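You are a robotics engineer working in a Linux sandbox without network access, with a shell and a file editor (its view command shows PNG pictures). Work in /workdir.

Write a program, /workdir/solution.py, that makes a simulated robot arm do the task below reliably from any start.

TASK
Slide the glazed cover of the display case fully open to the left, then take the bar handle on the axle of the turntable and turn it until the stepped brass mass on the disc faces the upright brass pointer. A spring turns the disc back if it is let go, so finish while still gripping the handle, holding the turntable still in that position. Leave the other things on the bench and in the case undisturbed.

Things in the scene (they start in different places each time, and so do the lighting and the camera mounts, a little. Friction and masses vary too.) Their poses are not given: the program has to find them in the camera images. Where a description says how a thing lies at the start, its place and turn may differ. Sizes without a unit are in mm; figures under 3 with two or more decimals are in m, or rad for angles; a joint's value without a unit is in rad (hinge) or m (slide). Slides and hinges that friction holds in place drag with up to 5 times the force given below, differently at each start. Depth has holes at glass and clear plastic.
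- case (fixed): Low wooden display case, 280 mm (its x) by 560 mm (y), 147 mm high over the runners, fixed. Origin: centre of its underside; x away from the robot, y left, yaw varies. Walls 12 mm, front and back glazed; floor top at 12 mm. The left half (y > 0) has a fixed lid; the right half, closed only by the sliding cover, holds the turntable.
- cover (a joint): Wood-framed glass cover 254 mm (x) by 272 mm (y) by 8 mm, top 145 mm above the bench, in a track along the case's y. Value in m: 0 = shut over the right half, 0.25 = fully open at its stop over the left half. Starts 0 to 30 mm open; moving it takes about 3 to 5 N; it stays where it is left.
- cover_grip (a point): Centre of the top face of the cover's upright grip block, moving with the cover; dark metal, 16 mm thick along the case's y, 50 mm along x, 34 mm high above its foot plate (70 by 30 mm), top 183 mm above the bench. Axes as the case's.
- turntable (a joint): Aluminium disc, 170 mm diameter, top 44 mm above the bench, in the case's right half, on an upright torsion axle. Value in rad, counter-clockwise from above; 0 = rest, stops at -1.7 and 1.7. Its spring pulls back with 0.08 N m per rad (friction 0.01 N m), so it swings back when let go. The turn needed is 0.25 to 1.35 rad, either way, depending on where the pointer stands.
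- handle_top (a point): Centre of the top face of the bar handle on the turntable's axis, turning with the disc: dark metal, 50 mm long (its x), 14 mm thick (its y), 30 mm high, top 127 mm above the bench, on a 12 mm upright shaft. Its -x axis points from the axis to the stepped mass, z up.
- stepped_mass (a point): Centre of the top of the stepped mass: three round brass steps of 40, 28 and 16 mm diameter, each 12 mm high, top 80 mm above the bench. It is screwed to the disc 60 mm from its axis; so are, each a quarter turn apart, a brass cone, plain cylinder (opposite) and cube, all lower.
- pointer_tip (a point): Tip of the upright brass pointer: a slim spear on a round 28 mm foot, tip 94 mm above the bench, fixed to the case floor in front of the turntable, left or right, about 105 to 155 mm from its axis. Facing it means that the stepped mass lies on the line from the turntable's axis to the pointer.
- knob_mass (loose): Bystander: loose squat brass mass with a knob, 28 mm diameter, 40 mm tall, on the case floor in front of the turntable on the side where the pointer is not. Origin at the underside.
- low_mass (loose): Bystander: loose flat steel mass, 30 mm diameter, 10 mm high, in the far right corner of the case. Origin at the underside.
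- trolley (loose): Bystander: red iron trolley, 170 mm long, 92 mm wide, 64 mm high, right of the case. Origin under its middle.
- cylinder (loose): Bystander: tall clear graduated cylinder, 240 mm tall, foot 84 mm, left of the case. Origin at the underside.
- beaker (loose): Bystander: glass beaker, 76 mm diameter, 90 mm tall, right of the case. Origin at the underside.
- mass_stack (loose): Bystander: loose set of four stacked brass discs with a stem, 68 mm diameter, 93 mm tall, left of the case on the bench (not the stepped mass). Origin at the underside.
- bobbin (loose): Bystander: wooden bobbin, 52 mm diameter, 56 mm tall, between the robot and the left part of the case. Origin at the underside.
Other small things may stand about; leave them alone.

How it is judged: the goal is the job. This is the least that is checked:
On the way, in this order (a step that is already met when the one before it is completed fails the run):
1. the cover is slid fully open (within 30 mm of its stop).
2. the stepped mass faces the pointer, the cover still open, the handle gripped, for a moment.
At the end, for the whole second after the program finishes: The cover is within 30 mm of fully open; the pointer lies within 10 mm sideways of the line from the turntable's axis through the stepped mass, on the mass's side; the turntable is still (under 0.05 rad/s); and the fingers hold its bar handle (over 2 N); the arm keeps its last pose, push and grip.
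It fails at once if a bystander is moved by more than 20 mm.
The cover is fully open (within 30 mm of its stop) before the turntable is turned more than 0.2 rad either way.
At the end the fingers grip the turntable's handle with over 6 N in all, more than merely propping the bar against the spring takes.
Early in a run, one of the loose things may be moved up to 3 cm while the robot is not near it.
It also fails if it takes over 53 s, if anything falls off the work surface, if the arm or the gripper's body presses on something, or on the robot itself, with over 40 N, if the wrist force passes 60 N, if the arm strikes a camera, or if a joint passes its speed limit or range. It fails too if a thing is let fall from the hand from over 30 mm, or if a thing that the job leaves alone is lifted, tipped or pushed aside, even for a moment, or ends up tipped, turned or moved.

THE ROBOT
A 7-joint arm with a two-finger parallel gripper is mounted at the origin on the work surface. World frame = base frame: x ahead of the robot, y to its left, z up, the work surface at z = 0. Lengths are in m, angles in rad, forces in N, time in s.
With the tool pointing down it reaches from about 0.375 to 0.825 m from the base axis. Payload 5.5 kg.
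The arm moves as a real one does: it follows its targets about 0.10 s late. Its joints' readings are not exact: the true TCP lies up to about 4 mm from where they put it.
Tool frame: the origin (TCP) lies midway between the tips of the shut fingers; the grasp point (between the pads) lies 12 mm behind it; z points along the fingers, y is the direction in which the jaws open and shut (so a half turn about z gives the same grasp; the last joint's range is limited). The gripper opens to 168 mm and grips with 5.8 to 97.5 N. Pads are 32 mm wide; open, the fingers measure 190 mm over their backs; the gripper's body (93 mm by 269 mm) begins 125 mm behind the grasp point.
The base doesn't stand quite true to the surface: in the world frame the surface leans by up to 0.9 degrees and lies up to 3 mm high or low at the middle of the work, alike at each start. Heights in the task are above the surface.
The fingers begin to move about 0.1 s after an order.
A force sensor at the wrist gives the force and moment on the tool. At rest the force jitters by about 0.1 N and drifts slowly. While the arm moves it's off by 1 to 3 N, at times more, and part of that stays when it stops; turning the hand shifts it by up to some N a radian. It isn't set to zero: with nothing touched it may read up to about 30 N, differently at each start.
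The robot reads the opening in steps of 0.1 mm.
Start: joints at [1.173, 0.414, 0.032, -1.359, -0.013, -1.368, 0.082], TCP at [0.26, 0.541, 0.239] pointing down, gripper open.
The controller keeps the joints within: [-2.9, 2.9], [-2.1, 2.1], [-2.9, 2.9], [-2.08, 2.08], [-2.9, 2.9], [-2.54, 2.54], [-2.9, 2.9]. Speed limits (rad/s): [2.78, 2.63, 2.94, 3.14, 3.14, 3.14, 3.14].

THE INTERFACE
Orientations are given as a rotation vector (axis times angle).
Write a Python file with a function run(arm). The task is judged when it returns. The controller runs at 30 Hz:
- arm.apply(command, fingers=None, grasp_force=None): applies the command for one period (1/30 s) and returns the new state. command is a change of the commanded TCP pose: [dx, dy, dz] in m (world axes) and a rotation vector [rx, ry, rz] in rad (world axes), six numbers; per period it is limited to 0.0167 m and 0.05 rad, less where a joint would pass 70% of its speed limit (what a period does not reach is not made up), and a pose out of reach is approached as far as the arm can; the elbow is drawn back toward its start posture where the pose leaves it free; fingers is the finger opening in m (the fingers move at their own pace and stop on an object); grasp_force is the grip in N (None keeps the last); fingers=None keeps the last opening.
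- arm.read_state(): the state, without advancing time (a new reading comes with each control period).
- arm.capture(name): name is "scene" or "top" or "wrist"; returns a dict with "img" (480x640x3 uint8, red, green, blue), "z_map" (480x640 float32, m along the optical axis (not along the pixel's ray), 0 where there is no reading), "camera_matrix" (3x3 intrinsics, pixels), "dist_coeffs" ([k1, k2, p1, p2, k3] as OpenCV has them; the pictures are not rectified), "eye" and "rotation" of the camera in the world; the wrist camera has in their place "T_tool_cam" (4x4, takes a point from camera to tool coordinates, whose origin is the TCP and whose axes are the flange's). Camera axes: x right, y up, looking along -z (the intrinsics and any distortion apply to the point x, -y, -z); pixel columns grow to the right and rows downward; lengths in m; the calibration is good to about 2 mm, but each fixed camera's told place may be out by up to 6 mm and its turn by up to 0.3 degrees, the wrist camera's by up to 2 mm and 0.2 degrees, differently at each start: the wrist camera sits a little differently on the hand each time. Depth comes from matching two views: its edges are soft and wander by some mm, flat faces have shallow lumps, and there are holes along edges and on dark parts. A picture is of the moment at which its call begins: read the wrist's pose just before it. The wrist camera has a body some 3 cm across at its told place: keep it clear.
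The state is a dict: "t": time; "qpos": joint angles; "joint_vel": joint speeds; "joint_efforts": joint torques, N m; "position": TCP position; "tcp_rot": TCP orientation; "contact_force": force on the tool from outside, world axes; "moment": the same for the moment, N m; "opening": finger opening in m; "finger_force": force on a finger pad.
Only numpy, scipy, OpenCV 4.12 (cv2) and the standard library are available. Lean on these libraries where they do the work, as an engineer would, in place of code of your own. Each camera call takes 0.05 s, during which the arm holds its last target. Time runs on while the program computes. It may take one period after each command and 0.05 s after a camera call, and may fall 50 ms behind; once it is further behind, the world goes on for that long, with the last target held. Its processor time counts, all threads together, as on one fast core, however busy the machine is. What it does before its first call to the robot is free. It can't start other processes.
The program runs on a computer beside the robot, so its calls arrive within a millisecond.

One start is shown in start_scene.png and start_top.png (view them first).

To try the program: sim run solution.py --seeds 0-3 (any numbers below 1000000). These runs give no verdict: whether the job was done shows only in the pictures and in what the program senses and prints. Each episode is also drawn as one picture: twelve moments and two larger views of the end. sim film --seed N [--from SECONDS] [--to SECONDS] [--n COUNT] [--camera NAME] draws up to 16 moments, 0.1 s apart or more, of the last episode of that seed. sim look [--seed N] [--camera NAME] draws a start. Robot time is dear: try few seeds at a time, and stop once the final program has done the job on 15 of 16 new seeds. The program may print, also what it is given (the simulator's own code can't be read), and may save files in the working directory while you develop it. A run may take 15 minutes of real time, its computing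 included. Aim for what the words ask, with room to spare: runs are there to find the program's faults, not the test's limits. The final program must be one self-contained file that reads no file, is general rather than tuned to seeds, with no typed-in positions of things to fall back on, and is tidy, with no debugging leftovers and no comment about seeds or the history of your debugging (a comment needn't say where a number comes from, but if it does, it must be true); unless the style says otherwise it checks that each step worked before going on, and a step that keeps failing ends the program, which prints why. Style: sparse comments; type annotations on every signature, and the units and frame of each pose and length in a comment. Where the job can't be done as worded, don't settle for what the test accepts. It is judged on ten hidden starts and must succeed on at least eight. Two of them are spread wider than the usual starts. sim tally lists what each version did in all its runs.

View /workdir/start_scene.png

View /workdir/start_top.png

```bash
cd /workdir; ls -la; sim --help; sim run --help; sim look --help; sim film --help; nproc; python3 -c "import matplotlib, PIL; print('ok')"
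```

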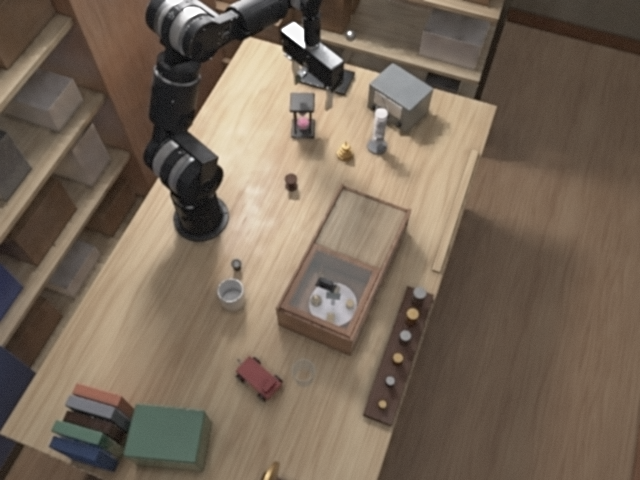

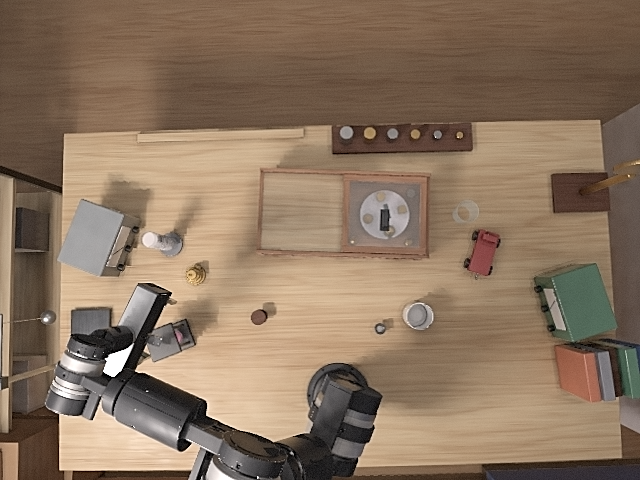

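```text
total 828
drwxr-xr-x  3 agent agent   4096 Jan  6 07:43 .
drwxr-xr-x 23 root  root    4096 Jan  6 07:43 ..
drwxr-xr-x  2 agent agent   4096 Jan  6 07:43 pics
-rw-r--r--  1 agent agent 400022 Jan  1  1970 start_scene.png
-rw-r--r--  1 agent agent 433694 Jan  1  1970 start_top.png
usage: sim [-h] {run,look,film,tally} ...

positional arguments:
  {run,look,film,tally}

options:
  -h, --help            show this help message and exit
usage: sim run [-h] [--seeds SEEDS] [--film] program

positional arguments:
  program

options:
  -h, --help     show this help message and exit
  --seeds SEEDS
  --film
usage: sim look [-h] [--seed SEED] [--camera CAMERA]

options:
  -h, --help       show this help message and exit
  --seed SEED
  --camera CAMERA
usage: sim film [-h] [--seed SEED] [--from START] [--to STOP] [--n N]
                [--camera CAMERA]

options:
  -h, --help       show this help message and exit
  --seed SEED
  --from START
  --to STOP
  --n N
  --camera CAMERA
4
Traceback (most recent call last):
  File "<string>", line 1, in <module>
    import matplotlib, PIL; print('ok')
    ^^^^^^^^^^^^^^^^^^^^^^
ModuleNotFoundError: No module named 'matplotlib'
```

```bash
cd /workdir; mkdir -p d; cat > probe0.py <<'E'
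import numpy as np, pickle, time
def run(arm):
    s=arm.read_state(); print(s)
    out={'s':s}
    for n in ('scene','top','wrist'):
        c=arm.capture(n); out[n]=c
        print(n,{k:v for k,v in c.items() if k not in('img','z_map')})
    pickle.dump(out,open(f'/workdir/d/p0_{time.time():.3f}.pkl','wb'))
E
sim run probe0.py --seeds 0-3; ls d pics
```

```text
seed 0: ran (1.45 s)
  peaks (forces smoothed over 0.04 s; joint_speed as a share of its limit): {'wrist_N': 0.07, 'joint_speed': 0.0}
  printed:
    {'t': 0.0, 'qpos': array([ 1.17249258,  0.41455857,  0.03215295, -1.35974968, -0.01312522,
           -1.36840535,  0.08150558]), 'joint_vel': array([-0.00225053, -0.00085007, -0.00177558,  0.00013312,  0.00083667,
            0.00296078,  0.00036289]), 'joint_efforts': array([ 4.37195227e-01, -8.91093858e+01, -3.40634313e+00,  3.53284947e+01,
           -2.14781687e+00, -2.65895210e-02,  2.85688161e-02]), 'position': array([0.25962662, 0.54063872, 0.23800753]), 'tcp_rot': array([ 2.65876716e+00,  1.67260059e+00, -1.23618377e-03]), 'contact_force': array([  8.5320493 ,  16.42465406, -27.51295673]), 'moment': array([ 0.38487273, -0.4869616 , -0.17284492]), 'finger_force': 0.0, 'opening': 0.16764900000000002}
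    scene {'camera_matrix': array([[621.43324962,   0.        , 321.5718056 ],
           [  0.        , 621.43324962, 243.42102834],
           [  0.        ,   0.        ,   1.        ]]), 'dist_coeffs': array([-0.0018484,  0.       ,  0.       ,  0.       ,  0.       ]), 'eye': array([ 0.88434655, -1.02239245,  2.0838465 ]), 'rotation': array([0.50936244, 0.08862694, 0.35643576])}
    top {'camera_matrix': array([[499.25223499,   0.        , 326.01783904],
           [  0.        , 499.25223499, 239.74077939],
           [  0.        ,   0.        ,   1.        ]]), 'dist_coeffs': array([-0.04211936,  0.        ,  0.        ,  0.        ,  0.        ]), 'eye': array([ 3.89322963e-01, -2.90440697e-04,  1.74942891e+00]), 'rotation': array([ 0.06045616, -0.06286582, -1.57722577])}
    wrist {'camera_matrix': array([[366.46198642,   0.        , 318.42322337],
           [  0.        , 366.46198642, 238.41435881],
           [  0.        ,   0.        ,   1.        ]]), 'dist_coeffs': array([-0.06034616,  0.        ,  0.        ,  0.        ,  0.        ]), 'T_tool_cam': array([[ 1.07736084e-03,  9.79643291e-01,  2.00743274e-01,
             7.19224583e-02],
           [ 9.99998384e-01, -7.66566946e-04, -1.62594208e-03,
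             1.72273313e-02],
           [-1.43896009e-03,  2.00744702e-01, -9.79642534e-01,
            -2.38092906e-01],
           [ 0.00000000e+00,  0.00000000e+00,  0.00000000e+00,
             1.00000000e+00]])}
seed 1: ran (1.45 s)
  peaks (forces smoothed over 0.04 s; joint_speed as a share of its limit): {'wrist_N': 0.07, 'joint_speed': 0.0}
  printed:
    {'t': 0.0, 'qpos': array([ 1.17249616,  0.41456185,  0.03214797, -1.35975324, -0.01312421,
           -1.36839589,  0.0814985 ]), 'joint_vel': array([-1.93073569e-03, -3.79084298e-05,  2.39674103e-03,  2.02499540e-03,
            1.11118149e-03,  1.30080348e-03,  9.89422617e-04]), 'joint_efforts': array([ 4.41361584e-01, -8.90783842e+01, -3.39143950e+00,  3.53653987e+01,
           -2.12020099e+00, -1.46827131e-02,  2.80834136e-02]), 'position': array([0.25962743, 0.54064   , 0.23800432]), 'tcp_rot': array([ 2.65876289e+00,  1.67260890e+00, -1.23211721e-03]), 'contact_force': array([  2.45310139, -15.63952493,  -7.09408674]), 'moment': array([-0.16423371,  0.06163665, -0.20559429]), 'finger_force': 0.0, 'opening': 0.16764900000000002}
    scene {'camera_matrix': array([[621.43324962,   0.        , 321.5718056 ],
           [  0.        , 621.43324962, 243.42102834],
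           [  0.        ,   0.        ,   1.        ]]), 'dist_coeffs': array([-0.0018484,  0.       ,  0.       ,  0.       ,  0.       ]), 'eye': array([ 0.8873883 , -1.04381818,  2.0454975 ]), 'rotation': array([0.5283722 , 0.08571997, 0.35751729])}
    top {'camera_matrix': array([[499.25223499,   0.        , 326.01783904],
           [  0.        , 499.25223499, 239.74077939],
           [  0.        ,   0.        ,   1.        ]]), 'dist_coeffs': array([-0.04211936,  0.        ,  0.        ,  0.        ,  0.        ]), 'eye': array([0.371681  , 0.01028866, 1.77037125]), 'rotation': array([ 0.06904771, -0.06497441, -1.59001646])}
    wrist {'camera_matrix': array([[366.46198642,   0.        , 318.42322337],
           [  0.        , 366.46198642, 238.41435881],
           [  0.        ,   0.        ,   1.        ]]), 'dist_coeffs': array([-0.06034616,  0.        ,  0.        ,  0.        ,  0.        ]), 'T_tool_cam': array([[ 1.07736084e-03,  9.79643291e-01,  2.00743274e-01,
             7.19223829e-02],
           [ 9.99998384e-01, -7.66566946e-04, -1.62594208e-03,
             1.72274058e-02],
           [-1.43896009e-03,  2.00744702e-01, -9.79642534e-01,
            -2.38094330e-01],
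           [ 0.00000000e+00,  0.00000000e+00,  0.00000000e+00,
             1.00000000e+00]])}
seed 2: ran (1.45 s)
  peaks (forces smoothed over 0.04 s; joint_speed as a share of its limit): {'wrist_N': 0.07, 'joint_speed': 0.0}
  printed:
    {'t': 0.0, 'qpos': array([ 1.17250097,  0.41456198,  0.03215027, -1.35975002, -0.01312811,
           -1.36839301,  0.08150089]), 'joint_vel': array([ 0.00129961,  0.00083464,  0.00134613, -0.0014612 ,  0.00084122,
            0.00018495,  0.00031342]), 'joint_efforts': array([ 4.36635945e-01, -8.91068402e+01, -3.43777393e+00,  3.53281566e+01,
           -2.13932364e+00, -2.44854828e-02, -4.96437639e-03]), 'position': array([0.25962636, 0.54064422, 0.23800566]), 'tcp_rot': array([ 2.65875957e+00,  1.67261661e+00, -1.22184464e-03]), 'contact_force': array([ -0.63768633,  -5.97490606, -23.60593199]), 'moment': array([ 0.23962499,  0.30497345, -0.08469653]), 'finger_force': 0.0, 'opening': 0.16764900000000002}
    scene {'camera_matrix': array([[621.43324962,   0.        , 321.5718056 ],
           [  0.        , 621.43324962, 243.42102834],
           [  0.        ,   0.        ,   1.        ]]), 'dist_coeffs': array([-0.0018484,  0.       ,  0.       ,  0.       ,  0.       ]), 'eye': array([ 0.90374659, -1.01623995,  2.06973912]), 'rotation': array([0.50398259, 0.09512866, 0.3407923 ])}
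    top {'camera_matrix': array([[499.25223499,   0.        , 326.01783904],
           [  0.        , 499.25223499, 239.74077939],
           [  0.        ,   0.        ,   1.        ]]), 'dist_coeffs': array([-0.04211936,  0.        ,  0.        ,  0.        ,  0.        ]), 'eye': array([0.3830758 , 0.02724563, 1.77574924]), 'rotation': array([ 0.05091072, -0.07939728, -1.55449833])}
    wrist {'camera_matrix': array([[366.46198642,   0.        , 318.42322337],
           [  0.        , 366.46198642, 238.41435881],
           [  0.        ,   0.        ,   1.        ]]), 'dist_coeffs': array([-0.06034616,  0.        ,  0.        ,  0.        ,  0.        ]), 'T_tool_cam': array([[ 1.07736084e-03,  9.79643291e-01,  2.00743274e-01,
             7.19208395e-02],
           [ 9.99998384e-01, -7.66566946e-04, -1.62594208e-03,
             1.72256167e-02],
           [-1.43896009e-03,  2.00744702e-01, -9.79642534e-01,
            -2.38095000e-01],
           [ 0.00000000e+00,  0.00000000e+00,  0.00000000e+00,
             1.00000000e+00]])}
seed 3: ran (1.45 s)
  peaks (forces smoothed over 0.04 s; joint_speed as a share of its limit): {'wrist_N': 0.07, 'joint_speed': 0.0}
  printed:
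    {'t': 0.0, 'qpos': array([ 1.1724975 ,  0.41456133,  0.03214669, -1.35975042, -0.0131194 ,
           -1.36839777,  0.08150202]), 'joint_vel': array([ 1.58083898e-04,  1.26624520e-03, -3.96003363e-04, -9.52021498e-04,
           -2.18290267e-04, -1.68979669e-03,  2.82315009e-05]), 'joint_efforts': array([ 4.68110707e-01, -8.90936014e+01, -3.42158831e+00,  3.52998442e+01,
           -2.14012962e+00, -6.49134364e-03,  3.45535918e-02]), 'position': array([0.25962562, 0.54064126, 0.23800556]), 'tcp_rot': array([ 2.65877008e+00,  1.67260538e+00, -1.23424389e-03]), 'contact_force': array([ 7.74687996, -0.02806889,  0.7294777 ]), 'moment': array([ 0.00251058, -0.10539113, -0.05387381]), 'finger_force': 0.0, 'opening': 0.16764900000000002}
    scene {'camera_matrix': array([[621.43324962,   0.        , 321.5718056 ],
           [  0.        , 621.43324962, 243.42102834],
           [  0.        ,   0.        ,   1.        ]]), 'dist_coeffs': array([-0.0018484,  0.       ,  0.       ,  0.       ,  0.       ]), 'eye': array([ 0.90296217, -1.03168029,  2.07101378]), 'rotation': array([0.50605852, 0.09016876, 0.36015488])}
    top {'camera_matrix': array([[499.25223499,   0.        , 326.01783904],
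           [  0.        , 499.25223499, 239.74077939],
           [  0.        ,   0.        ,   1.        ]]), 'dist_coeffs': array([-0.04211936,  0.        ,  0.        ,  0.        ,  0.        ]), 'eye': array([0.39609934, 0.01044768, 1.77674914]), 'rotation': array([ 0.05170873, -0.04364999, -1.54696951])}
    wrist {'camera_matrix': array([[366.46198642,   0.        , 318.42322337],
           [  0.        , 366.46198642, 238.41435881],
           [  0.        ,   0.        ,   1.        ]]), 'dist_coeffs': array([-0.06034616,  0.        ,  0.        ,  0.        ,  0.        ]), 'T_tool_cam': array([[ 1.07736084e-03,  9.79643291e-01,  2.00743274e-01,
             7.19218561e-02],
           [ 9.99998384e-01, -7.66566946e-04, -1.62594208e-03,
             1.72267137e-02],
           [-1.43896009e-03,  2.00744702e-01, -9.79642534e-01,
            -2.38093873e-01],
           [ 0.00000000e+00,  0.00000000e+00,  0.00000000e+00,
             1.00000000e+00]])}
4 run
d:
p0_1799221566.585.pkl
p0_1799221566.589.pkl
p0_1799221566.595.pkl

pics:
```

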